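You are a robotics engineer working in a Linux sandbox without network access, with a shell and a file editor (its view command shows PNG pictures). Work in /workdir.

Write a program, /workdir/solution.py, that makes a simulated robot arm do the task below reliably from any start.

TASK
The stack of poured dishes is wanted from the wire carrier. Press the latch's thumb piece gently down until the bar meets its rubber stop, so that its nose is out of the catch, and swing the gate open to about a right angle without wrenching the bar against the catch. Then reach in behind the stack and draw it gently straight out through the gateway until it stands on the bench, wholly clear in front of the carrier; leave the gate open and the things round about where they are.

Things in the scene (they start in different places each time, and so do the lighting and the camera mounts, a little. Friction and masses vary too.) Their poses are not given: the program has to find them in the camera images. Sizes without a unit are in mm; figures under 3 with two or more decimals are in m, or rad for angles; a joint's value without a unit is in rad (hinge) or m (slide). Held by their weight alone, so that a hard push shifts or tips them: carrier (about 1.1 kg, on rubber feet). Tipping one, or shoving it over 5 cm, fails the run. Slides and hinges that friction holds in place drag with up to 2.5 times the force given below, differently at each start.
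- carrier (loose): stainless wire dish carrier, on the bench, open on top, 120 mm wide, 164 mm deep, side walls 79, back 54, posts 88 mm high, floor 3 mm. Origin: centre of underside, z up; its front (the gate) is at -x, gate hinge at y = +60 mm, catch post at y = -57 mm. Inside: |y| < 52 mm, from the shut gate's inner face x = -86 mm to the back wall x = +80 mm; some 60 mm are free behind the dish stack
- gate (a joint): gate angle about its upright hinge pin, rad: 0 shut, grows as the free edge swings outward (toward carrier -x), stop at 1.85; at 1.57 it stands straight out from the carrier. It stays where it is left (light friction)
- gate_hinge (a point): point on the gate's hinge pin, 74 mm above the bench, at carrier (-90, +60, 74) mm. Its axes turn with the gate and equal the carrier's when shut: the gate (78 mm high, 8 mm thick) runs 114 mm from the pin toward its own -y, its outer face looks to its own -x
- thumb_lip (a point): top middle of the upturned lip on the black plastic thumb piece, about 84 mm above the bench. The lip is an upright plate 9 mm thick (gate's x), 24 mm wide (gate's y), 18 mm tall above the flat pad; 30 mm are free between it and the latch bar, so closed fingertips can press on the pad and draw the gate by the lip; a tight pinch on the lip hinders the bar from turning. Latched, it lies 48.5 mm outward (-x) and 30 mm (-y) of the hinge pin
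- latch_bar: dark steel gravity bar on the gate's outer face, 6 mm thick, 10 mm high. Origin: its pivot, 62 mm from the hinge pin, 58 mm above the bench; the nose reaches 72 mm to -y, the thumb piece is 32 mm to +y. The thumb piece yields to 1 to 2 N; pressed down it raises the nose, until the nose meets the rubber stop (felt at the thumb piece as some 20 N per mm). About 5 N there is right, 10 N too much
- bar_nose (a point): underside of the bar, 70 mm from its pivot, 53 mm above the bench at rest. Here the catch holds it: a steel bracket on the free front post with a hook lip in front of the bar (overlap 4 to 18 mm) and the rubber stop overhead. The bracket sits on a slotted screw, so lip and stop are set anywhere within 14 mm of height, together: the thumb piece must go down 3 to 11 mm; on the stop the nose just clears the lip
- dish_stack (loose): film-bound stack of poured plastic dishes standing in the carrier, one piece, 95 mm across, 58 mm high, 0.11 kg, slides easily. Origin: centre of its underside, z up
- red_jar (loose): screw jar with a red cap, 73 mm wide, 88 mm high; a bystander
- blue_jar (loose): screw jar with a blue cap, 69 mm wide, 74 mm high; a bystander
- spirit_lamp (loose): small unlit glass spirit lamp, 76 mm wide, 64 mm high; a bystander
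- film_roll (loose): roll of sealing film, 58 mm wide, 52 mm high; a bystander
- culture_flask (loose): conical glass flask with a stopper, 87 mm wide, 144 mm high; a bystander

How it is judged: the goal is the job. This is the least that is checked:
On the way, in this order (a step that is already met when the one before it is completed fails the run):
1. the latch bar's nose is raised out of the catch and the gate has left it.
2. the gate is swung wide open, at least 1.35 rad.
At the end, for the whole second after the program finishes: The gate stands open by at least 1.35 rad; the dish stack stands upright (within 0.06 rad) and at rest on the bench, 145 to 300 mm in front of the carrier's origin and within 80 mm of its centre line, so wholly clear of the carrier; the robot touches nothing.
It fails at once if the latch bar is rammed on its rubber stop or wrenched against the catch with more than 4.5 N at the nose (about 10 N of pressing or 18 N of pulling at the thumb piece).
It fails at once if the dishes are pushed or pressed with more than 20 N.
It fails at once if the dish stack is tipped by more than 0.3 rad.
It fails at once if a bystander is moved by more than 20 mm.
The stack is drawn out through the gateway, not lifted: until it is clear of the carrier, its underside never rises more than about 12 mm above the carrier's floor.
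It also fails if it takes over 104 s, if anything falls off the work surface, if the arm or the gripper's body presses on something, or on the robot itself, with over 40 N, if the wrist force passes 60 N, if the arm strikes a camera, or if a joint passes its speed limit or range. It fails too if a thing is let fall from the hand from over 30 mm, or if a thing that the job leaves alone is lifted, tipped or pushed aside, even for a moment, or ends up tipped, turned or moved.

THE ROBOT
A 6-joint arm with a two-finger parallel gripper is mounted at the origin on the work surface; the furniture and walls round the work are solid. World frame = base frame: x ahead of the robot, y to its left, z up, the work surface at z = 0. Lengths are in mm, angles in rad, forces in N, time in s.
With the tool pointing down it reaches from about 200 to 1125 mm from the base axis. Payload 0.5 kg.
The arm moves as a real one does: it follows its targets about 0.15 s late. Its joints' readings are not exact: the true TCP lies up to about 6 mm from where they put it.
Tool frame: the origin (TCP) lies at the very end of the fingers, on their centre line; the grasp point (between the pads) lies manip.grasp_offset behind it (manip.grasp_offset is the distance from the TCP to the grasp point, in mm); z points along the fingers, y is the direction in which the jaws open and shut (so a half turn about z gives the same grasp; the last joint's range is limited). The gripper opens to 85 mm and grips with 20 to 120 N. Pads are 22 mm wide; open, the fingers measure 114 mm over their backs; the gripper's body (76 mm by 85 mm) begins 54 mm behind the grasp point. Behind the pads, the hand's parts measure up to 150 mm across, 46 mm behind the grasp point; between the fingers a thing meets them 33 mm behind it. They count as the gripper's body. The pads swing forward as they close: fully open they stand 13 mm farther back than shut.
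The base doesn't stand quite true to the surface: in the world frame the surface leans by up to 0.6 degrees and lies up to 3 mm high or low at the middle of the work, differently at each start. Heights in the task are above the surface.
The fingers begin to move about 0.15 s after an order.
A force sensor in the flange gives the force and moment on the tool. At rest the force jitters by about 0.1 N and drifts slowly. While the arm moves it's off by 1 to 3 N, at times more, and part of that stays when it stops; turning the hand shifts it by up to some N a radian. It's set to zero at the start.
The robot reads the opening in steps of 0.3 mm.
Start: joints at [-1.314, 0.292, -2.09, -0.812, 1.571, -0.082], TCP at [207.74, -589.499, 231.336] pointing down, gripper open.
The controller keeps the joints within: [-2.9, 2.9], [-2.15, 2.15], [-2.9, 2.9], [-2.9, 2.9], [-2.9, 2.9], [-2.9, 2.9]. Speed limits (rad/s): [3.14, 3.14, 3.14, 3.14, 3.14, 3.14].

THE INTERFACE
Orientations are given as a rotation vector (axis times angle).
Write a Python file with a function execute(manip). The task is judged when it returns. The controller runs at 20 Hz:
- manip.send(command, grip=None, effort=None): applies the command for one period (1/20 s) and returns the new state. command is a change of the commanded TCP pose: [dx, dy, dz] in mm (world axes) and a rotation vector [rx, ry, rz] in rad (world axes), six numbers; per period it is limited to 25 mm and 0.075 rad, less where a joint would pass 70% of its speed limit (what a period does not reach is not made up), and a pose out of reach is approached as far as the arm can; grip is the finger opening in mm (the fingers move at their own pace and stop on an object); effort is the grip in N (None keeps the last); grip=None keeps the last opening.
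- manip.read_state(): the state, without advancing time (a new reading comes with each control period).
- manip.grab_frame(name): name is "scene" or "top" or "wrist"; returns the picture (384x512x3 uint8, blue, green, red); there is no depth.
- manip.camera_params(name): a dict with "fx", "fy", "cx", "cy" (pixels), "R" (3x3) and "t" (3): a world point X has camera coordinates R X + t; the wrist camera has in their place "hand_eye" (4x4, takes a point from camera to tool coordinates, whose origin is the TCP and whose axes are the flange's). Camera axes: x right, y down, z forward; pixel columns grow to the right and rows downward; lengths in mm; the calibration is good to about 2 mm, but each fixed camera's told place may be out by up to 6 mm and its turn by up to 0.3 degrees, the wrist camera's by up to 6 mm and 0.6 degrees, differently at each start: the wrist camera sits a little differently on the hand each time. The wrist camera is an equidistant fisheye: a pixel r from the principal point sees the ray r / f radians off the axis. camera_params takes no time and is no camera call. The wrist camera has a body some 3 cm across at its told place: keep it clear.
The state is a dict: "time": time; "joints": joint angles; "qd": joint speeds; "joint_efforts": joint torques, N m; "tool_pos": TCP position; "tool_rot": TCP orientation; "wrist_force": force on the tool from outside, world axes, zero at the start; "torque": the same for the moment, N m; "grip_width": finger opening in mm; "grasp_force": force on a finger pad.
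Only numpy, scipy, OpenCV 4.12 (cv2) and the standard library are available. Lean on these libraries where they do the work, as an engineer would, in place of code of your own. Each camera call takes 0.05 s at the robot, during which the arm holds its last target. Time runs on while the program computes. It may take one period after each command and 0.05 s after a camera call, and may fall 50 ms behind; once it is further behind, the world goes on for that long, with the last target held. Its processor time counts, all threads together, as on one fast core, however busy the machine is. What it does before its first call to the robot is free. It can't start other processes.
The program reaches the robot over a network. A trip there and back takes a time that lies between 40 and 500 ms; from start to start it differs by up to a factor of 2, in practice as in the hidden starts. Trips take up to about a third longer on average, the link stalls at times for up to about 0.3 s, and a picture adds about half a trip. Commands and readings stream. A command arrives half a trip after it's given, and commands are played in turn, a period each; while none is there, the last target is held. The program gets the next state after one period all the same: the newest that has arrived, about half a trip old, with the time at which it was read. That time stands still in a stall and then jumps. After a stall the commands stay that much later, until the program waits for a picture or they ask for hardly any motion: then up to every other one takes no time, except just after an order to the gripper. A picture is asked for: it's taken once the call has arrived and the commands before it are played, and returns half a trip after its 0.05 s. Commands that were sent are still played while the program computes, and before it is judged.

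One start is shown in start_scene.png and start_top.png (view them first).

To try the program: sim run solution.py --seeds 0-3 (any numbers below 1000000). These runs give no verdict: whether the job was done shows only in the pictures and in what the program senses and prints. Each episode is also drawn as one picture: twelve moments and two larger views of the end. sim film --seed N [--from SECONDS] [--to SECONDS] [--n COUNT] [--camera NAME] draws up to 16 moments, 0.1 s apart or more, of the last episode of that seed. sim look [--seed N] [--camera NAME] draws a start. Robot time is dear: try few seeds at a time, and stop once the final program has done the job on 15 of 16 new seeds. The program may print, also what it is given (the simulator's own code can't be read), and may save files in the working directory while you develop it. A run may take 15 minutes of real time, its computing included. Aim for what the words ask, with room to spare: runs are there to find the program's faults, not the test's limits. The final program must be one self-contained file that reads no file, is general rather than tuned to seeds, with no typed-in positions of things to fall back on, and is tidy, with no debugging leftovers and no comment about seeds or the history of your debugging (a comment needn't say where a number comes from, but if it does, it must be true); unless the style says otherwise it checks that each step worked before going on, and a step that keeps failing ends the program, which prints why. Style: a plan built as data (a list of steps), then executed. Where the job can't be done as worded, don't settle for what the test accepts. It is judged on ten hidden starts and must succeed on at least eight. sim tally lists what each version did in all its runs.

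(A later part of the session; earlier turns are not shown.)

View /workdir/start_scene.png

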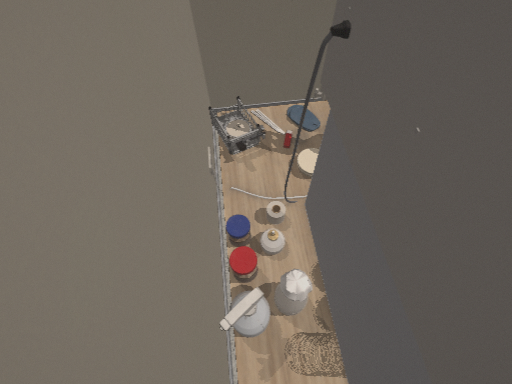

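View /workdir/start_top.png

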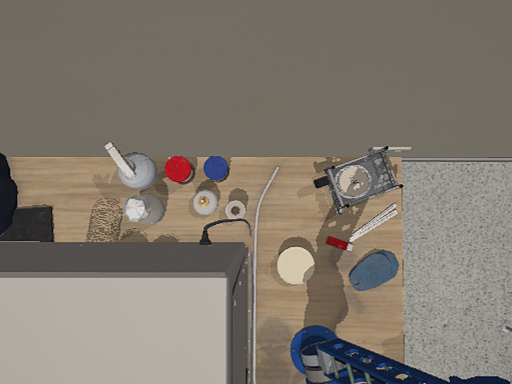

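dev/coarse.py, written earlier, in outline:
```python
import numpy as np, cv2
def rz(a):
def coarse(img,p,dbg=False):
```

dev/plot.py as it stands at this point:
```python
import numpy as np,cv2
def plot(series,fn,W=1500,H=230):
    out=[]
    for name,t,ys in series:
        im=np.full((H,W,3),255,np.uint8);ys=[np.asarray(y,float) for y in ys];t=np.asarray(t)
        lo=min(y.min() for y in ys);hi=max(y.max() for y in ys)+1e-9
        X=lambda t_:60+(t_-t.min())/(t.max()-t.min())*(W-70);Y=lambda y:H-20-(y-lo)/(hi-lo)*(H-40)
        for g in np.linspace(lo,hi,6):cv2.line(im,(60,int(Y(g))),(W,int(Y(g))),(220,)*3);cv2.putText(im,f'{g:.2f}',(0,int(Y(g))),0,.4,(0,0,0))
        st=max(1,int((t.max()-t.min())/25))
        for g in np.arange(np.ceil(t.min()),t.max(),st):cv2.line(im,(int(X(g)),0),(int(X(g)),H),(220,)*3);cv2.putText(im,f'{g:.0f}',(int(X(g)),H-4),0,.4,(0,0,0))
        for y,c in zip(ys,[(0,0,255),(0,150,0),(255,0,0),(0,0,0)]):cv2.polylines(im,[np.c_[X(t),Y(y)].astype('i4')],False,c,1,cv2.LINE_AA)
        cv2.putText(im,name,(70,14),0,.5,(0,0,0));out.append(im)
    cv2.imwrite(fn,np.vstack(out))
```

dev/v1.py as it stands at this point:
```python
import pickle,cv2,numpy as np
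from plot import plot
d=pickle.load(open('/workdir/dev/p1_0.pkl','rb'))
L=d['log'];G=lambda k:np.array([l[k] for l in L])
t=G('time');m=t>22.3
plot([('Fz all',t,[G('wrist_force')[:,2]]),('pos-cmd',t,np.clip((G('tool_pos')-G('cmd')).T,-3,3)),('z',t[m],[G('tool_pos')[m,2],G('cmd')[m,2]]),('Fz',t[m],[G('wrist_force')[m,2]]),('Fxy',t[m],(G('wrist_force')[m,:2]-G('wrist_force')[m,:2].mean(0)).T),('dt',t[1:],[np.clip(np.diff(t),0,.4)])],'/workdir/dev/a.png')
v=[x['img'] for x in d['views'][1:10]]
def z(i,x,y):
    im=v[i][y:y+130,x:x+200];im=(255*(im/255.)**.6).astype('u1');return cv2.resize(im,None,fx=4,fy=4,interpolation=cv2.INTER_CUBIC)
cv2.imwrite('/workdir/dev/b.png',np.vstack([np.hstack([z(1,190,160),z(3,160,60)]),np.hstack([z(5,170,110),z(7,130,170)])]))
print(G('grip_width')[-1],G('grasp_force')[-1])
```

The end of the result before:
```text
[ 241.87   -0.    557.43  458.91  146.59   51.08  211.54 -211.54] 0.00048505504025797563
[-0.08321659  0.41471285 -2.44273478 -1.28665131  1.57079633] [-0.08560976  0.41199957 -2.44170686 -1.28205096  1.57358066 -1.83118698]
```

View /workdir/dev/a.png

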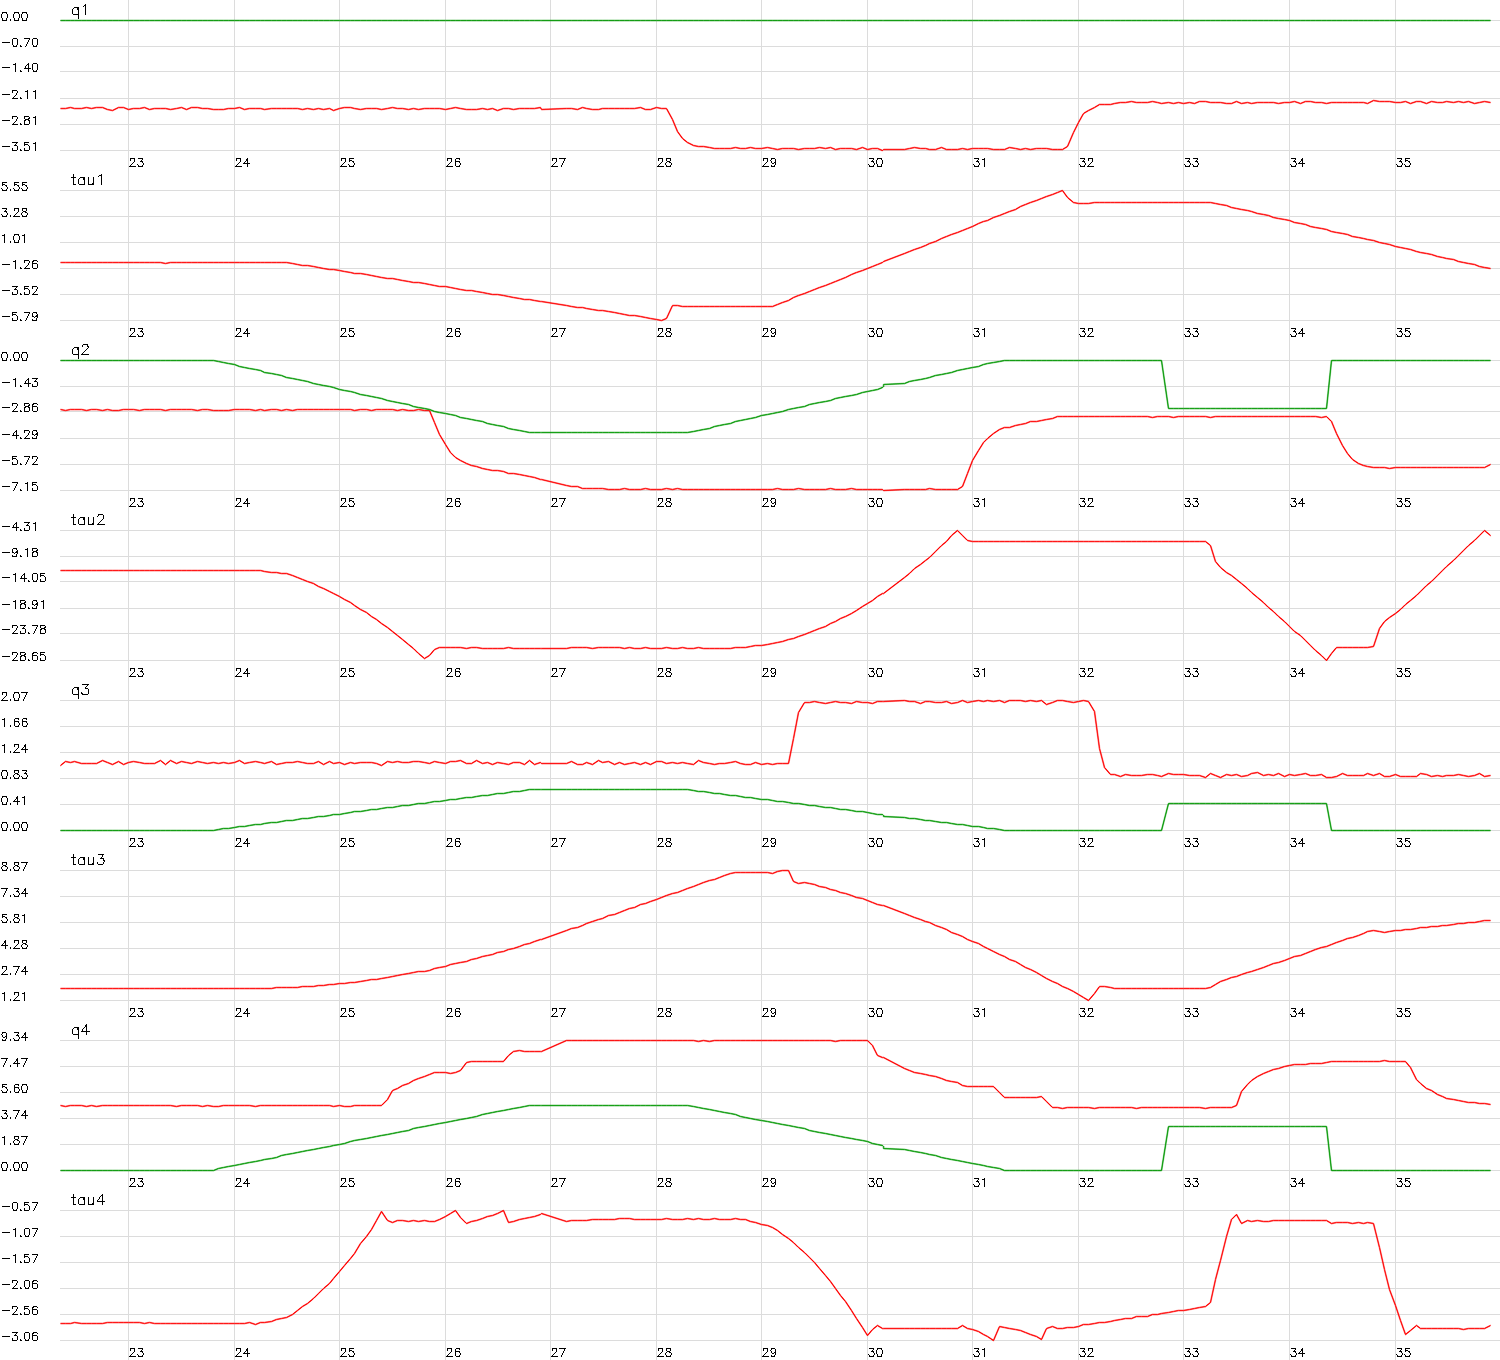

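```bash
cd /workdir/dev; cat > fine.py <<'E'
import pickle,numpy as np,cv2
from scipy.spatial.transform import Rotation as Rot
from scipy.optimize import least_squares
from coarse import rz
def T(R,t):
    M=np.eye(4);M[:3,:3]=R;M[:3,3]=t;return M
def pose(v):return T(Rot.from_rotvec(v[3:]).as_matrix(),v[:3])
def ap(M,P):return np.asarray(P,float)@M[:3,:3].T+M[:3,3]
def proj(p,P):
    r=np.hypot(P[...,0],P[...,1])+1e-9;k=np.arctan2(r,P[...,2])/r
    return np.stack([p['fx']*k*P[...,0]+p['cx'],p['fy']*k*P[...,1]+p['cy']],-1)
def findcap(img,p,c,reach,rad=5.0):
    s=.25;n=int((reach+rad+2)/s)
    z=c/np.linalg.norm(c);x=np.cross([0,1,0],z);x/=np.linalg.norm(x);y=np.cross(z,x)
    g=np.arange(-n,n+1)*s
    P=c+g[None,:,None]*x+g[:,None,None]*y
    uv=proj(p,P).astype('f4')
    raw=cv2.remap(img.max(2).astype('f4'),uv,None,cv2.INTER_LINEAR,borderMode=cv2.BORDER_REPLICATE)
    pa=cv2.GaussianBlur(raw,(0,0),1.5)
    gx=cv2.Sobel(pa,-1,1,0)/8/s;gy=cv2.Sobel(pa,-1,0,1)/8/s
    m=np.hypot(gx,gy)+10
    k=np.arange(-int((rad+2)/s),int((rad+2)/s)+1)*s;kx,ky=np.meshgrid(k,k);r=np.hypot(kx,ky)+1e-9
    ring=np.exp(-.5*((r-rad)/.5)**2);ring/=ring.sum()
    sc=cv2.filter2D(gx/m,-1,ring*kx/r)+cv2.filter2D(gy/m,-1,ring*ky/r)
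    e=len(k)//2;sc[:e]=sc[-e:]=0;sc[:,:e]=sc[:,-e:]=0
    i,j=np.unravel_index(sc.argmax(),sc.shape)
    return uv[i,j].astype(float),sc[i,j],raw,(j,i)
if __name__=='__main__':
    d=pickle.load(open('p1_0.pkl','rb'));V=[v for v in d['views'] if v['name']=='wrist'];p=V[0]['p']
    x,y,th=d['pose'];C0=T(rz(th),[x,y,0])
    caps=lambda a,b,h:np.array([[-a,b,h],[-a,-b,h],[a,b,h],[a,-b,h]])
    tools=[pose(np.r_[v['state']['tool_pos'],v['state']['tool_rot']]) for v in V]
    def cam(u,i):return np.linalg.inv(tools[i]@p['hand_eye']@pose(u[6:12]))@C0@pose(u[:6])
    u=np.r_[np.zeros(12),80,57]
    for it,reach in enumerate((14,4)):
        obs=[];tiles=[]
        for i,v in enumerate(V):
            for k,c in enumerate(ap(cam(u,i),caps(*u[12:],88))):
                q=proj(p,c)
                if not(8<q[0]<504 and 8<q[1]<290):continue
                uv,sc,raw,ij=findcap(v['img'],p,c,reach)
                if it:
                    print(i,k,uv.round(1),round(sc,2),[round(findcap(v['img'],p,c,reach,r)[1],2) for r in(4,4.5,5,5.5)])
                    t=cv2.cvtColor(raw.astype('u1'),8);t=cv2.resize(t,None,fx=2,fy=2);cv2.circle(t,(2*ij[0],2*ij[1]),40,(0,255,0) if sc>.45 else (0,0,255));tiles.append(t)
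                if sc>.45:obs.append((i,k,uv))
        def res(u):
            return np.r_[np.concatenate([proj(p,ap(cam(u,i),caps(*u[12:],88)[k]))-uv for i,k,uv in obs])/.4,u[:12]/[20,20,4,.01,.01,.1,3,3,3,.006,.006,.006]]
        r=least_squares(res,u,loss='soft_l1',x_scale='jac');u=r.x
        print(u.round(4));print(np.sqrt(np.diag(np.linalg.inv(r.jac.T@r.jac))).round(4))
    for o,e in zip(obs,r.fun[:-12].reshape(-1,2)*.4):print(o[:2],e.round(2))
    while len(tiles)%8:tiles.append(tiles[0]*0)
    cv2.imwrite('a.png',np.vstack([np.hstack(tiles[i:i+8]) for i in range(0,len(tiles),8)]))
    out=[]
    for i in (1,3,5,7):
        im=cv2.resize((255*(V[i]['img']/255.)**.6).astype('u1'),None,fx=4,fy=4,interpolation=cv2.INTER_CUBIC)
        pts=[[x,y,z] for x,z in((-104,66),(-134,66),(-143,66),(-134,84),(-143,84)) for y in(18,42)]+[[-90,60,74],[-90,60,78],[-90,-54,78]]
        Q=proj(p,ap(cam(u,i),pts));Tt=proj(p,ap(np.linalg.inv(p['hand_eye']@pose(u[6:12])),[[11,7,0],[11,-7,0],[11,0,0],[11,0,-37],[11,7,-37],[11,-7,-37]]))
        for q in Q:cv2.circle(im,tuple(np.rint(q*4+1.5).astype(int)),2,(0,255,0),-1)
        for q in Tt:cv2.circle(im,tuple(np.rint(q*4+1.5).astype(int)),2,(0,0,255),-1)
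        x,y={1:(190,160),3:(160,60),5:(170,110),7:(130,170)}[i];out.append(im[4*y:4*y+520,4*x:4*x+800])
    cv2.imwrite('b.png',np.vstack([np.hstack(out[:2]),np.hstack(out[2:])]))
E
python3 fine.py
```

View /workdir/dev/a.png

View /workdir/dev/b.png

```text
[-5.16760e+00 -1.85020e+00 -4.29090e+00 -1.91000e-02  1.05000e-02
  1.46000e-02 -5.67380e+00 -1.76680e+00 -2.91220e+00 -1.20000e-03
  1.33000e-02 -9.40000e-03  8.02564e+01  5.71662e+01]
[3.5080e-01 5.7520e-01 4.0167e+00 6.8000e-03 4.7000e-03 3.1000e-03
 1.1710e+00 1.3147e+00 3.8340e+00 2.5000e-03 4.2000e-03 2.9000e-03
 2.7930e-01 2.3110e-01]
0 0 [220.  220.2] 0.72 [np.float32(0.43), np.float32(0.62), np.float32(0.72), np.float32(0.73)]
0 1 [326.8 219.2] 0.68 [np.float32(0.44), np.float32(0.57), np.float32(0.68), np.float32(0.68)]
0 2 [216.9  63.8] 0.71 [np.float32(0.33), np.float32(0.58), np.float32(0.71), np.float32(0.7)]
0 3 [333.2  66.2] 0.78 [np.float32(0.4), np.float32(0.63), np.float32(0.78), np.float32(0.79)]
1 0 [212.  179.7] 0.73 [np.float32(0.38), np.float32(0.56), np.float32(0.73), np.float32(0.74)]
1 1 [350.4 179.7] 0.72 [np.float32(0.35), np.float32(0.53), np.float32(0.72), np.float32(0.73)]
2 0 [200.9  90.8] 0.67 [np.float32(0.36), np.float32(0.5), np.float32(0.67), np.float32(0.7)]
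2 1 [205.5 219.2] 0.71 [np.float32(0.42), np.float32(0.56), np.float32(0.71), np.float32(0.72)]
2 2 [383.9  96.2] 0.72 [np.float32(0.36), np.float32(0.55), np.float32(0.72), np.float32(0.72)]
2 3 [373.7 216.7] 0.76 [np.float32(0.42), np.float32(0.65), np.float32(0.76), np.float32(0.73)]
3 0 [292.7  90. ] 0.69 [np.float32(0.33), np.float32(0.41), np.float32(0.69), np.float32(0.74)]
3 1 [283.7 249.3] 0.09 [np.float32(0.08), np.float32(0.08), np.float32(0.09), np.float32(0.14)]
3 2 [479.7 108.7] 0.68 [np.float32(0.35), np.float32(0.56), np.float32(0.68), np.float32(0.62)]
3 3 [460.2 237.5] 0.64 [np.float32(0.39), np.float32(0.55), np.float32(0.64), np.float32(0.59)]
4 0 [331.8 115.5] 0.75 [np.float32(0.38), np.float32(0.62), np.float32(0.75), np.float32(0.74)]
4 1 [216.1 114.1] 0.73 [np.float32(0.39), np.float32(0.59), np.float32(0.73), np.float32(0.75)]
4 2 [321.7 254.1] 0.2 [np.float32(0.22), np.float32(0.19), np.float32(0.2), np.float32(0.26)]
4 3 [221.4 260. ] 0.8 [np.float32(0.48), np.float32(0.7), np.float32(0.8), np.float32(0.78)]
5 0 [346.3 204.5] 0.71 [np.float32(0.36), np.float32(0.53), np.float32(0.71), np.float32(0.71)]
5 1 [205.7 205.7] 0.72 [np.float32(0.34), np.float32(0.56), np.float32(0.72), np.float32(0.7)]
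6 0 [322.6 257.2] 0.26 [np.float32(0.29), np.float32(0.28), np.float32(0.26), np.float32(0.22)]
6 1 [164.  264.6] 0.76 [np.float32(0.48), np.float32(0.65), np.float32(0.76), np.float32(0.72)]
7 0 [322.4 275.2] 0.2 [np.float32(0.2), np.float32(0.21), np.float32(0.2), np.float32(0.18)]
7 1 [153.4 282.9] 0.74 [np.float32(0.43), np.float32(0.62), np.float32(0.74), np.float32(0.7)]
[-5.20050e+00 -1.92030e+00 -4.19200e+00 -1.86000e-02  1.07000e-02
  1.36000e-02 -5.50440e+00 -2.04320e+00 -2.99900e+00 -2.30000e-03
  1.26000e-02 -8.80000e-03  8.02262e+01  5.71457e+01]
[3.5570e-01 5.8420e-01 4.0642e+00 7.0000e-03 4.7000e-03 3.0000e-03
 1.0589e+00 1.3384e+00 3.8799e+00 2.7000e-03 3.8000e-03 2.8000e-03
 2.8550e-01 2.3300e-01]
(0, 0) [ 0.34 -0.55]
(0, 1) [-0.16  0.17]
(0, 2) [-0.12  0.2 ]
(0, 3) [ 0.13 -0.25]
(1, 0) [-0.26  0.3 ]
(1, 1) [-0.57  0.63]
(2, 0) [0.26 0.69]
(2, 1) [0.27 0.3 ]
(2, 2) [-0.77  0.17]
(2, 3) [-0.07 -0.18]
(3, 0) [ 0.76 -0.25]
(3, 2) [ 0.33 -0.16]
(3, 3) [ 0.96 -0.12]
(4, 0) [-0.54 -0.52]
(4, 1) [-0.55 -0.06]
(4, 3) [-0.05 -0.16]
(5, 0) [0.26 0.69]
(5, 1) [0.63 1.58]
(6, 1) [-1.01 -0.93]
(7, 1) [-0.02 -0.67]
```

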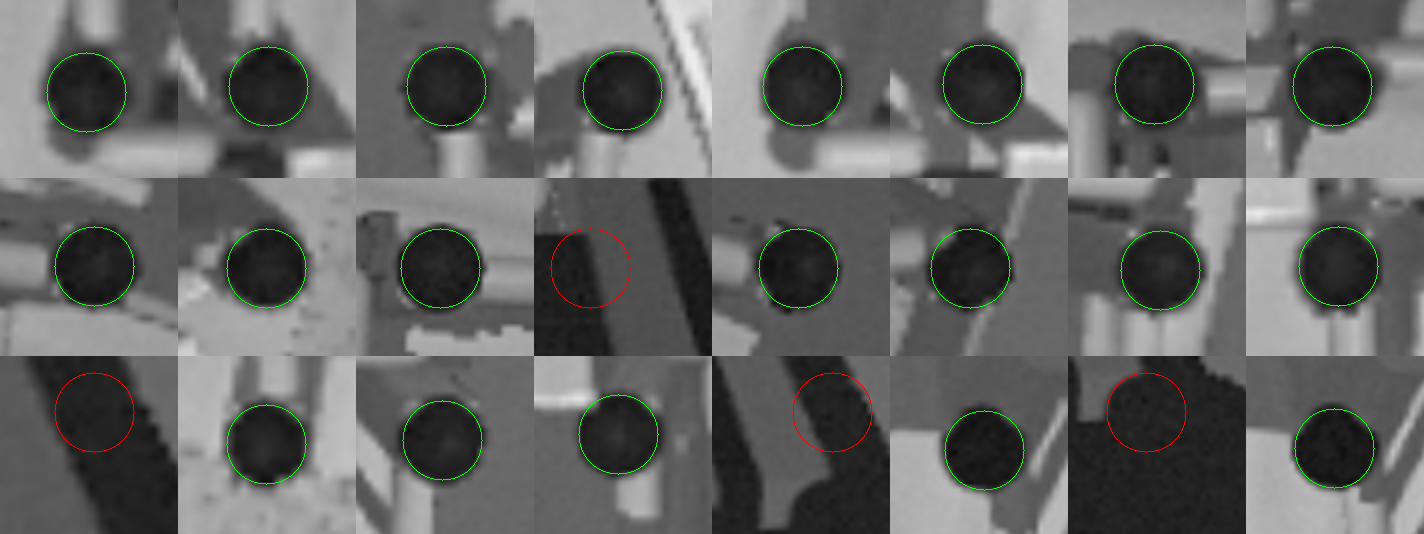

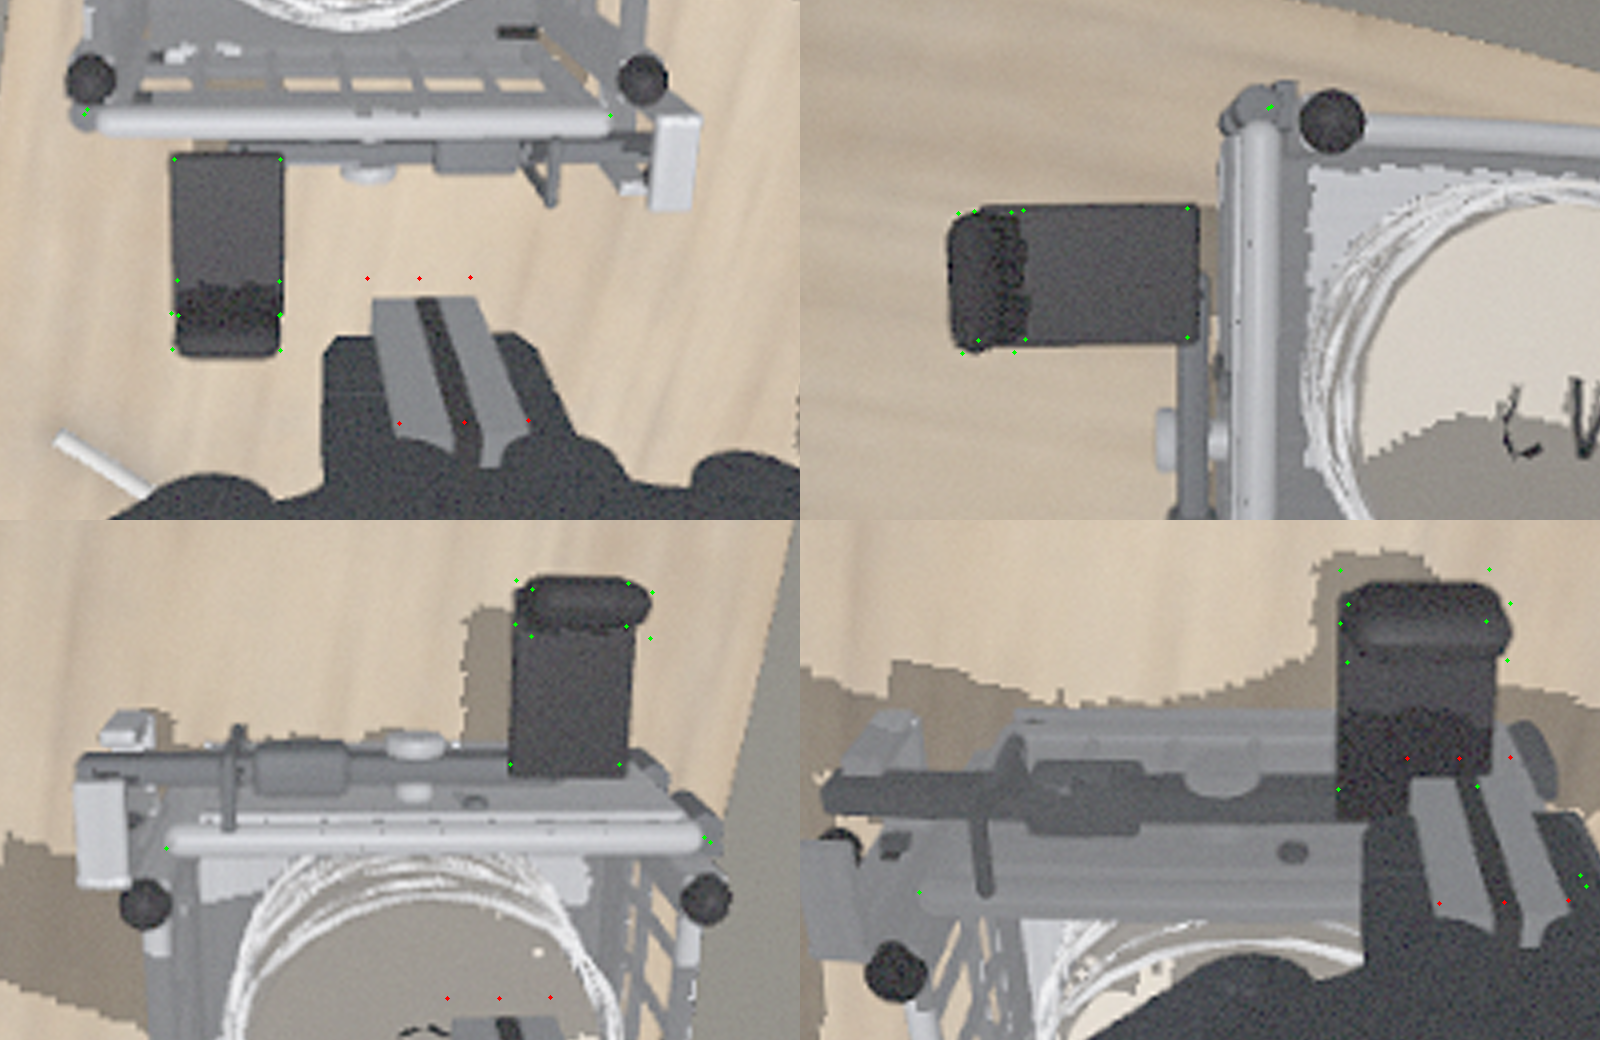

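```bash
cd /workdir/dev; cat > tip.py <<'E'
import pickle,numpy as np,cv2
from fine import *
d=pickle.load(open('p1_0.pkl','rb'));V=[v for v in d['views'] if v['name']=='wrist'][1:];p=V[0]['p']
img=np.max([v['img'].max(2) for v in (V[0],V[1],V[3])],0).astype('f4')
ys=np.arange(-20,20,.2);zs=np.arange(-45,35,.25)
Z,Y=np.meshgrid(zs,ys,indexing='ij')
uv=proj(p,ap(np.linalg.inv(p['hand_eye']),np.stack([np.full_like(Y,11),Y,Z],-1))).astype('f4')
pa=cv2.remap(img,uv,None,cv2.INTER_LINEAR)
cv2.imwrite('a.png',cv2.resize(np.clip(pa*2,0,255),None,fx=3,fy=3))
print(p['hand_eye'].round(3))
print(img[228:244,288:308].astype(int))
E
python3 tip.py
```

View /workdir/dev/a.png

```text
[[ 1.00000e-03 -9.57000e-01 -2.89000e-01  7.48260e+01]
 [ 1.00000e+00  1.00000e-03  0.00000e+00 -1.79780e+01]
 [ 0.00000e+00 -2.89000e-01  9.57000e-01 -1.41941e+02]
 [ 0.00000e+00  0.00000e+00  0.00000e+00  1.00000e+00]]
[[200 197 198 197 198 199 202 195 194 198 197 195 198 196 195 198 196 194
  191 192]
 [197 196 194 199 197 194 197 195 198 197 195 196 193 200 197 197 197 194
  192 192]
 [198 196 199 197 194 195 198 198 197 196 197 199 196 197 196 195 195 192
  192 191]
 [198 200 195 193 198 195 195 198 194 195 195 202 196 198 199 194 195 192
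  190 191]
 [203 197 200 198 203 200 201 202 199 199 198 202 202 198 199 193 196 195
  194 193]
 [200 201 201 202 205 204 205 203 201 197 203 199 193 194 188 189 183 188
  178 180]
 [140 140 138 142 136 118  94  60  61  61  66  94 104 107 105 100 105 100
  100 101]
 [ 94  90  92  93  98  80  28  30  33  28  26  49  84  92  94  93  93  91
   91  90]
 [ 92  93  95  91  95  81  32  23  35  36  36  45  81  98  92  93  93  95
   91  95]
 [ 93  90  99  95  93  90  54  33  34  32  36  31  74  96  94  94  95  91
   93  95]
 [ 95  90  97  95  94  93  70  25  34  30  31  36  54  88  93  96  93  92
   96  93]
 [ 95  94  94  96  96  99  76  32  34  37  31  35  51  87  93  96  94  97
   97  94]
 [ 91  93  92  93  97  94  80  47  28  34  31  36  30  73  98  94  96  93
   97  91]
 [ 97  95  98  93  93  94  89  63  28  29  32  30  28  51  89  95  96  92
   92  91]
 [ 95  92  94  95  95  95 100  75  37  34  32  35  33  46  91  95  93  93
   94  94]
 [ 92  92  98  96  93  92  93  81  50  40  36  36  27  33  74  94  96  97
   93  95]]
[ WARN:0@0.996] global loadsave.cpp:1063 imwrite_ Unsupported depth image for selected encoder is fallbacked to CV_8U.
```

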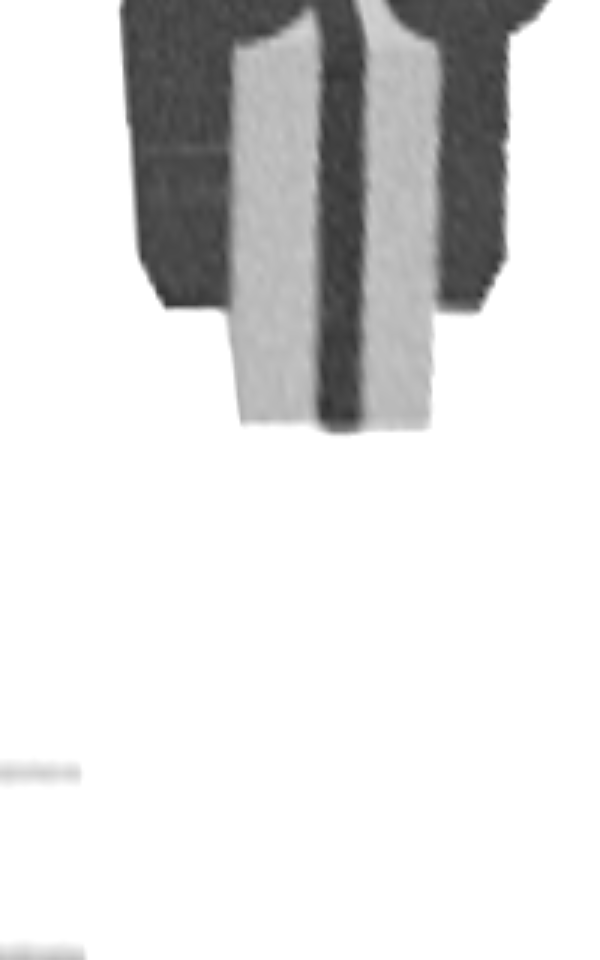

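```bash
cd /workdir; cat > solution.py <<'E'
"""Unlatch and open the gate of a wire dish carrier and draw the dish stack out.

Lengths are in mm, angles in rad, forces in N.  Poses are 4x4 matrices.  The
hand always points down; its yaw is the heading of the side its camera is on.
"""
from collections import namedtuple

import cv2
import numpy as np
from scipy.ndimage import gaussian_filter1d
from scipy.optimize import least_squares
from scipy.spatial.transform import Rotation

PERIOD = 0.05

# Carrier frame.
CAPS = np.array([[x, y, 88.0] for x in (-80, 80) for y in (57, -57)])
CAP_RADIUS = 5.25
HINGE = np.array([-90.0, 60.0, 0.0])
STACK_RADIUS = 47.5

# Gate frame, with its origin on the bench under the hinge pin.
PAD_HEIGHT = 66.0
PRESS_SPOT = (-30.0, -30.0)
THUMB_MIDDLE = (-36.0, -30.0, 0.0)

# Tool frame: where the seam between the shut pads ends, on the camera's side.
FINGERTIP = np.array([11.0, 0.0, 0.0])

View = namedtuple("View", "image tool")


class StepFailed(Exception):
    """A step did not have its intended effect."""


# ---------------------------------------------------------------- geometry

def pose(position, rotvec=(0, 0, 0)):
    matrix = np.eye(4)
    matrix[:3, :3] = Rotation.from_rotvec(rotvec).as_matrix()
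    matrix[:3, 3] = position
    return matrix


def transform(matrix, points):
    return np.asarray(points, float) @ matrix[:3, :3].T + matrix[:3, 3]


def heading(matrix):
    return np.arctan2(matrix[1, 0], matrix[0, 0])


def gate_pose(angle):
    """The gate's frame in the carrier's frame."""
    return pose(HINGE, (0, 0, -angle))


def pinhole(params, world_points):
    p = world_points @ params["R"].T + params["t"]
    return p[..., :2] / p[..., 2:] * (params["fx"], params["fy"]) + (params["cx"], params["cy"])


def fisheye(params, camera_points):
    p = camera_points
    off_axis = np.linalg.norm(p[..., :2], axis=-1, keepdims=True) + 1e-9
    ray = p[..., :2] / off_axis * np.arctan2(off_axis, p[..., 2:])
    return ray * (params["fx"], params["fy"]) + (params["cx"], params["cy"])


# ------------------------------------------------------------------ vision

def brightness(image):
    return image.max(axis=2).astype(np.float32)


def sample(image, pixels):
    return cv2.remap(image, pixels.astype(np.float32), None, cv2.INTER_LINEAR,
                     borderMode=cv2.BORDER_REPLICATE)


def find_carrier(image, params):
    """Rough pose and score of the best match of four black caps and the thumb piece."""
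    cell, margin = 2.0, 80
    xs, ys = np.arange(150, 800, cell), np.arange(-500, 500, cell)
    plane = np.stack(np.meshgrid(xs, ys, [CAPS[0, 2]], indexing="ij"), -1)[:, :, 0]
    plan = sample(np.log(brightness(image) + 15), pinhole(params, plane))

    def disc(size):
        return cv2.getStructuringElement(cv2.MORPH_ELLIPSE, (size, size))

    def dark_spots(blur, size, ceiling):
        depth = cv2.morphologyEx(cv2.GaussianBlur(plan, (0, 0), blur), cv2.MORPH_BLACKHAT, disc(size))
        return np.pad(np.minimum(depth, ceiling), margin)

    small, large = dark_spots(1.0, 11, 0.7), cv2.erode(dark_spots(2.5, 25, 1.0), disc(5))
    marks = [(small, cap) for cap in CAPS] + [(large, HINGE + THUMB_MIDDLE)]
    best_score, best_pose = -1.0, None
    for yaw in np.radians(np.arange(-180, 180, 2)):
        turn = pose((0, 0, 0), (0, 0, yaw))
        votes = []
        for spots, point in marks:
            i, j = np.rint(transform(turn, point)[:2] / cell).astype(int) + margin
            votes.append(spots[i:i + len(xs), j:j + len(ys)])
        score = sum(votes) + 2 * np.minimum.reduce(votes)
        i, j = np.unravel_index(score.argmax(), score.shape)
        if score[i, j] > best_score:
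            best_score, best_pose = score[i, j], pose((xs[i], ys[j], 0), (0, 0, yaw))
    return best_pose, best_score


def ring_response(patch, radius, cell):
    """How well each place is the centre of a disc darker (+) or brighter (-) than its surround."""
    smooth = cv2.GaussianBlur(patch, (0, 0), 1.5)
    gx, gy = (cv2.Sobel(smooth, -1, *order) / (8 * cell) for order in ((1, 0), (0, 1)))
    strength = np.hypot(gx, gy) + 10
    half = int(radius / cell) + 8
    ky, kx = np.mgrid[-half:half + 1, -half:half + 1]
    r = np.hypot(kx, ky) + 1e-9
    ring = np.exp(-0.5 * ((r - radius / cell) / 2) ** 2)
    ring /= ring.sum()
    response = cv2.filter2D(gx / strength, -1, ring * kx / r) + cv2.filter2D(gy / strength, -1, ring * ky / r)
    return np.pad(response[half:-half, half:-half], half)


def find_cap(image, params, expected, reach):
    """Pixel of the post cap within `reach` of the point `expected` (camera frame), or None."""
    cell = 0.25
    across = np.cross((0, 1, 0), expected)
    along = np.cross(expected, across)
    grid = np.arange(-reach - CAP_RADIUS - 2, reach + CAP_RADIUS + 2, cell)
    pixels = fisheye(params, expected + grid[None, :, None] * across / np.linalg.norm(across)
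                     + grid[:, None, None] * along / np.linalg.norm(along))
    _, score, _, (col, row) = cv2.minMaxLoc(ring_response(sample(brightness(image), pixels), CAP_RADIUS, cell))
    return pixels[row, col] if score > 0.45 else None


def find_fingertip(images, params):
    """Pixel where the dark seam between the shut pads ends."""
    cell = 0.2
    z, y = np.mgrid[-32:24:cell, -16:16:cell]
    face = np.stack([np.full_like(y, FINGERTIP[0]), y, z], -1)
    pixels = fisheye(params, transform(np.linalg.inv(params["hand_eye"]), face))
    # The fingers stay put in the picture, so the brightest of all views outlines them.
    patch = sample(np.max([brightness(image) for image in images], axis=0), pixels)
    stripes = cv2.blur(np.log(patch[:int(14 / cell)].mean(axis=0, keepdims=True) + 5), (11, 1))[0]
    side = int(3.6 / cell)
    ridge = np.minimum(stripes[:-2 * side], stripes[2 * side:]) - stripes[side:-side]
    col = int(ridge.argmax()) + side
    seam = gaussian_filter1d(patch[:, col - 3:col + 4].mean(axis=1), 2)
    dark = np.median(seam[:int(14 / cell)])
    end = int(np.argmax(seam > 1.5 * dark + 15))
    if ridge.max() < 0.25 or end == 0:
        raise StepFailed("the shut fingertips are not seen in the wrist pictures")
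    return pixels[end + int(np.gradient(seam)[end:end + 10].argmax()), col]


def fit_carrier(views, params, rough):
    """Carrier pose and hand-eye pose that together explain the caps and the fingertip."""
    tip = find_fingertip([view.image for view in views], params)
    spread = np.array([20, 20, 5, 0.01, 0.01, 0.1, 4, 4, 4, 0.007, 0.007, 0.007])

    def unpack(x):
        return rough @ pose(x[:3], x[3:6]), params["hand_eye"] @ pose(x[6:9], x[9:])

    def caps_in_camera(x, view):
        carrier, hand_eye = unpack(x)
        return transform(np.linalg.inv(view.tool @ hand_eye) @ carrier, CAPS)

    def misses(x):
        caps = [fisheye(params, caps_in_camera(x, view)) for view in views]
        return np.array([caps[i][k] - pixel for i, k, pixel in seen])

    def residuals(x):
        tip_miss = fisheye(params, transform(np.linalg.inv(unpack(x)[1]), FINGERTIP)) - tip
        return np.concatenate([misses(x).ravel() / 0.5, tip_miss / 0.3, x / spread])

    x = np.zeros(12)
    for reach in (22, 4):
        found = [(i, k, find_cap(view.image, params, cap, reach))
                 for i, view in enumerate(views) for k, cap in enumerate(caps_in_camera(x, view))]
        seen = [entry for entry in found if entry[2] is not None]
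        if len(seen) < 2 * len(views):
            raise StepFailed(f"only {len(seen)} post caps are seen in {len(views)} wrist pictures")
        x = least_squares(residuals, x, loss="soft_l1", x_scale=spread).x
    miss = np.sqrt(np.mean(misses(x) ** 2))
    print("DEV fit", x.round(4), len(seen), round(miss, 2), tip.round(1))
    if miss > 1.5:
        raise StepFailed(f"the post caps miss the carrier's model by {miss:.1f} pixels")
    return unpack(x)


# --------------------------------------------------------------------- arm

class Arm:
    """Keeps track of the commanded pose and moves it smoothly, watching the wrist force."""

    def __init__(self, manip):
        self.manip = manip
        self.state = manip.read_state()
        self.position = self.state["tool_pos"].copy()
        self.yaw = heading(self.measured())
        self.forces = [self.state["wrist_force"]]

    def measured(self):
        return pose(self.state["tool_pos"], self.state["tool_rot"])

    def force(self, periods):
        return np.mean(self.forces[-periods:], axis=0)

    def command(self, position, yaw, **grip):
        self.state = self.manip.send([*(position - self.position), 0, 0, yaw - self.yaw], **grip)
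        self.position, self.yaw = np.array(position), yaw
        self.forces.append(self.state["wrist_force"])

    def wait(self, seconds, **grip):
        for _ in range(round(seconds / PERIOD)):
            self.command(self.position, self.yaw, **grip)

    def follow(self, path, seconds, limit=None, ramp=0.3):
        """Run along path(0..1) -> (position, yaw); back off if the force changes by over `limit`."""
        time = np.arange(0.5, np.ceil((seconds + ramp) / PERIOD)) * PERIOD
        speed = np.minimum(1, np.minimum(time, time[::-1]) / ramp)
        shares = np.cumsum(speed) / speed.sum()
        rest = self.force(4)
        for share in shares:
            self.command(*path(share))
            load = np.linalg.norm(self.force(2) - rest)
            if limit and load > limit:
                self.give_way()
                raise StepFailed(f"the hand met {load:.1f} N of resistance")

    def give_way(self):
        """Take back the part of the command that the arm has not yet been seen to carry out."""
        target = self.state["tool_pos"]
        for remaining in (2, 1):
            self.command(self.position + (target - self.position) / remaining, self.yaw)
        self.wait(0.6)

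    def move(self, position, yaw=None, speed=250, limit=None):
        start, start_yaw = self.position, self.yaw
        shift, turn = position - start, 0 if yaw is None else yaw - start_yaw
        self.follow(lambda s: (start + s * shift, start_yaw + s * turn),
                    max(np.linalg.norm(shift) / speed, abs(turn) / 1.3, 0.3), limit)

    def look(self):
        self.wait(0.5)
        image = self.manip.grab_frame("wrist")
        self.state = self.manip.read_state()
        self.position = self.state["tool_pos"].copy()
        return View(image, self.measured())


# ------------------------------------------------------------------- steps

class Job:
    def __init__(self, manip):
        self.manip = manip
        self.arm = Arm(manip)
        self.lens = manip.camera_params("wrist")
        self.carrier = self.hand_eye = None

    def hand_at(self, point, turn=0.0):
        """Hand position and yaw for a point and a turn given in the carrier's frame."""
        return transform(self.carrier, point), heading(self.carrier) + turn

    def locate(self):
        self.arm.wait(PERIOD, grip=0, effort=60)
        self.carrier, score = find_carrier(self.manip.grab_frame("top"), self.manip.camera_params("top"))
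        if score < 3.3:
            raise StepFailed("the carrier is not seen in the top picture")

    def survey(self, viewpoints):
        views = []
        for point, turn in viewpoints:
            self.arm.move(*self.hand_at(point, turn))
            views.append(self.arm.look())
        self.carrier, self.hand_eye = fit_carrier(views, self.lens, self.carrier)

    def press(self, speed, force):
        arm = self.arm
        for height, pace in ((30, 150), (6, 20)):
            arm.move(*self.hand_at(HINGE + (*PRESS_SPOT, PAD_HEIGHT + height)), pace, limit=8)
        stride = -self.carrier[:3, 2] * speed * PERIOD
        for _ in range(24):
            arm.command(arm.position + stride, arm.yaw)
        free = arm.force(10)[2]
        for _ in range(int(18 / speed / PERIOD)):
            arm.command(arm.position + stride, arm.yaw)
            if arm.force(2)[2] - free > force:
                break
        else:
            raise StepFailed("no stop")
        arm.command(arm.position - stride * 11, arm.yaw)
        arm.wait(1.0)
        print("DEV press", arm.force(5)[2] - free, transform(np.linalg.inv(self.carrier), arm.state["tool_pos"]))

    def swing(self, start, end, rate, height=None):
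        z0 = transform(np.linalg.inv(self.carrier), self.arm.position)[2]
        z1 = z0 if height is None else height

        def path(s):
            angle = start + s * (end - start)
            return self.hand_at(transform(gate_pose(angle), (*PRESS_SPOT, z0 + min(1, 3 * s) * (z1 - z0))), -min(angle, 1.3))
        self.arm.follow(path, (end - start) / rate, limit=10)

    def goto(self, point, turn=0.0, speed=150, limit=None):
        self.arm.move(*self.hand_at(point, turn), speed, limit)

    def rise(self, dz):
        self.arm.move(self.arm.position + (0, 0, dz), speed=80)

    def look(self):
        self.arm.look()

    def grip(self, w):
        self.arm.wait(PERIOD, grip=w)


PLAN = [
    (Job.locate, {}),
    (Job.survey, dict(viewpoints=[((-15, 0, 225), np.pi), ((-20, -40, 160), np.pi / 2), ((-60, 0, 180), 0), ((-125, 30, 125), 0)])),
    (Job.press, dict(speed=0.6, force=4.0)),
    (Job.swing, dict(start=0, end=0.3, rate=0.15)),
    (Job.swing, dict(start=0.3, end=1.68, rate=0.4, height=67)),
    (Job.rise, dict(dz=60)),
    (Job.goto, dict(point=(-150, 20, 190))),
    (Job.look, {}),
    (Job.grip, dict(w=24)),
    (Job.goto, dict(point=(50, 0, 115))),
    (Job.goto, dict(point=(50, 0, 36), speed=50, limit=8)),
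    (Job.goto, dict(point=(-121, 0, 36), speed=35, limit=8)),
    (Job.goto, dict(point=(-113, 0, 36), speed=35)),
    (Job.rise, dict(dz=90)),
    (Job.goto, dict(point=(-200, 0, 190))),
    (Job.look, {}),
]


def execute(manip):
    job = Job(manip)
    for action, settings in PLAN:
        print("DEV", round(job.arm.state["time"], 1), action.__name__)
        try:
            action(job, **settings)
        except StepFailed as reason:
            print("Stopped:", reason)
            return
E
cat > dev/wrap.py <<'E'

_execute=execute
def execute(manip):
    import pickle,os,sys
    rec=dict(log=[],views=[],marks=[])
    class P:
        def __getattr__(s,k):return getattr(manip,k)
        def send(s,c,**k):
            st=manip.send(c,**k);rec['log'].append(dict(st,c=np.array(c,float),cmd=jobs[0].arm.position+np.array(c[:3])));return st
        def grab_frame(s,n):
            im=manip.grab_frame(n);rec['views'].append(dict(name=n,img=im,state=manip.read_state(),p=manip.camera_params(n)));return im
    jobs=[];init=Job.__init__
    def i2(s,m):jobs.append(s);init(s,m)
    Job.__init__=i2
    try:_execute(P())
    finally:
        Job.__init__=init
        rec['carrier']=jobs[0].carrier;rec['hand_eye']=jobs[0].hand_eye
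        P().grab_frame('top')
        i=0
        while os.path.exists(f'/workdir/dev/r_{i}.pkl'):i+=1
        pickle.dump(rec,open(f'/workdir/dev/r_{i}.pkl','wb'));print('saved',i)
E
cat > dev/run.sh <<'E'
cd /workdir; cat solution.py dev/wrap.py > dev/logged.py; sim run dev/logged.py --seeds $1
E
cat > dev/t_fit.py <<'E'
import sys,pickle,time;sys.path.insert(0,'/workdir')
from solution import *
d=pickle.load(open('/workdir/dev/p1_0.pkl','rb'));V=[v for v in d['views'] if v['name']=='wrist'];p=V[0]['p']
r,s=find_carrier(d['views'][0]['img'],d['views'][0]['p']);print(s)
for idx in ([1,2,3,4,5],[1,2,4],[1,3,4,5]):
    t=time.time();c,h=fit_carrier([View(V[i]['img'],pose(V[i]['state']['tool_pos'],V[i]['state']['tool_rot'])) for i in idx],p,r);print(transform(c,[-120,30,66]),time.time()-t)
E
python3 dev/t_fit.py
```

```text
5.2
DEV fit [-5.31760e+00 -6.81800e-01 -1.23527e+01 -4.40000e-03  7.00000e-03
  1.96000e-02 -5.04100e+00 -1.56280e+00  5.30280e+00  7.50000e-03
  1.13000e-02 -1.58000e-02] 14 0.42 [296.  233.6]
[499.06625808  12.24835379  54.36044447] 1.3678789138793945
DEV fit [-5.15840e+00 -7.02600e-01 -1.03562e+01 -2.10000e-03  9.70000e-03
  9.80000e-03 -4.48590e+00 -2.56250e+00  4.56930e+00  2.90000e-03
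  7.90000e-03 -6.30000e-03] 9 0.27 [296.  233.6]
[500.16539601  11.81282703  56.74514249] 0.7624390125274658
DEV fit [-5.41860e+00 -1.51680e+00 -1.32496e+01 -4.80000e-03  8.00000e-03
  9.10000e-03 -4.06960e+00 -1.44140e+00  5.23550e+00  9.60000e-03
  6.20000e-03 -7.00000e-03] 10 0.38 [296.  233.6]
[499.55147112  12.06485918  53.57261086] 0.9612798690795898
```

```bash
cd /workdir; sed -i 's/((30, 150), (6, 20))/((35, 150), (15, 20))/; s/int(18 \/ speed/int(27 \/ speed/' solution.py; sh dev/run.sh 0-0
cat > dev/v2.py <<'E'
import pickle,cv2,numpy as np,sys
from plot import plot
d=pickle.load(open(f'/workdir/dev/r_{sys.argv[1]}.pkl','rb'));t0,t1=map(float,sys.argv[2:4])
L=d['log'];G=lambda k:np.array([l[k] for l in L])
t=G('time');m=(t>t0)&(t<t1);C=np.linalg.inv(d['carrier']);ap=lambda P:P@C[:3,:3].T+C[:3,3]
P=ap(G('tool_pos'))[m];Q=ap(G('cmd'))[m];F=G('wrist_force')[m];F=(F-F[:10].mean(0))@C[:3,:3].T;E=G('joint_efforts')[m];t=t[m]
plot([('z',t,[P[:,2],Q[:,2]]),('Fz',t,[F[:,2]]),('Fxy',t,F[:,:2].T),('xy',t,[P[:,0]-Q[0,0],P[:,1]-Q[0,1],Q[:,0]-Q[0,0],Q[:,1]-Q[0,1]]),('tau1-4',t,(E[:,:4]-E[0,:4]).T)],'/workdir/dev/a.png',H=240)
E
```

```text
seed 0: ran (45.22 s, 0.97 s of it while the program computed)
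  peaks (forces smoothed over 0.04 s; joint_speed as a share of its limit): {'wrist_N': 5.91, 'joint_speed': 0.4}
  printed:
    DEV 0.0 locate
    DEV 0.0 survey
    DEV fit [-5.3338e+00 -6.2630e-01 -9.7074e+00  3.0000e-04  1.3300e-02  3.6000e-03
     -4.5058e+00 -2.9141e+00  3.8335e+00  2.2000e-03  8.3000e-03 -1.0000e-04] 13 0.59 [296.  233.6]
    DEV 11.7 press
    DEV press 5.701420701062921 [-119.97864096   29.99702576   68.07961222]
    DEV 37.1 swing
    DEV 39.4 swing
    Stopped: the hand met 10.1 N of resistance
    saved 0
seed 0 drawn, picture: /workdir/pics/film_3_0.png
1 run
```

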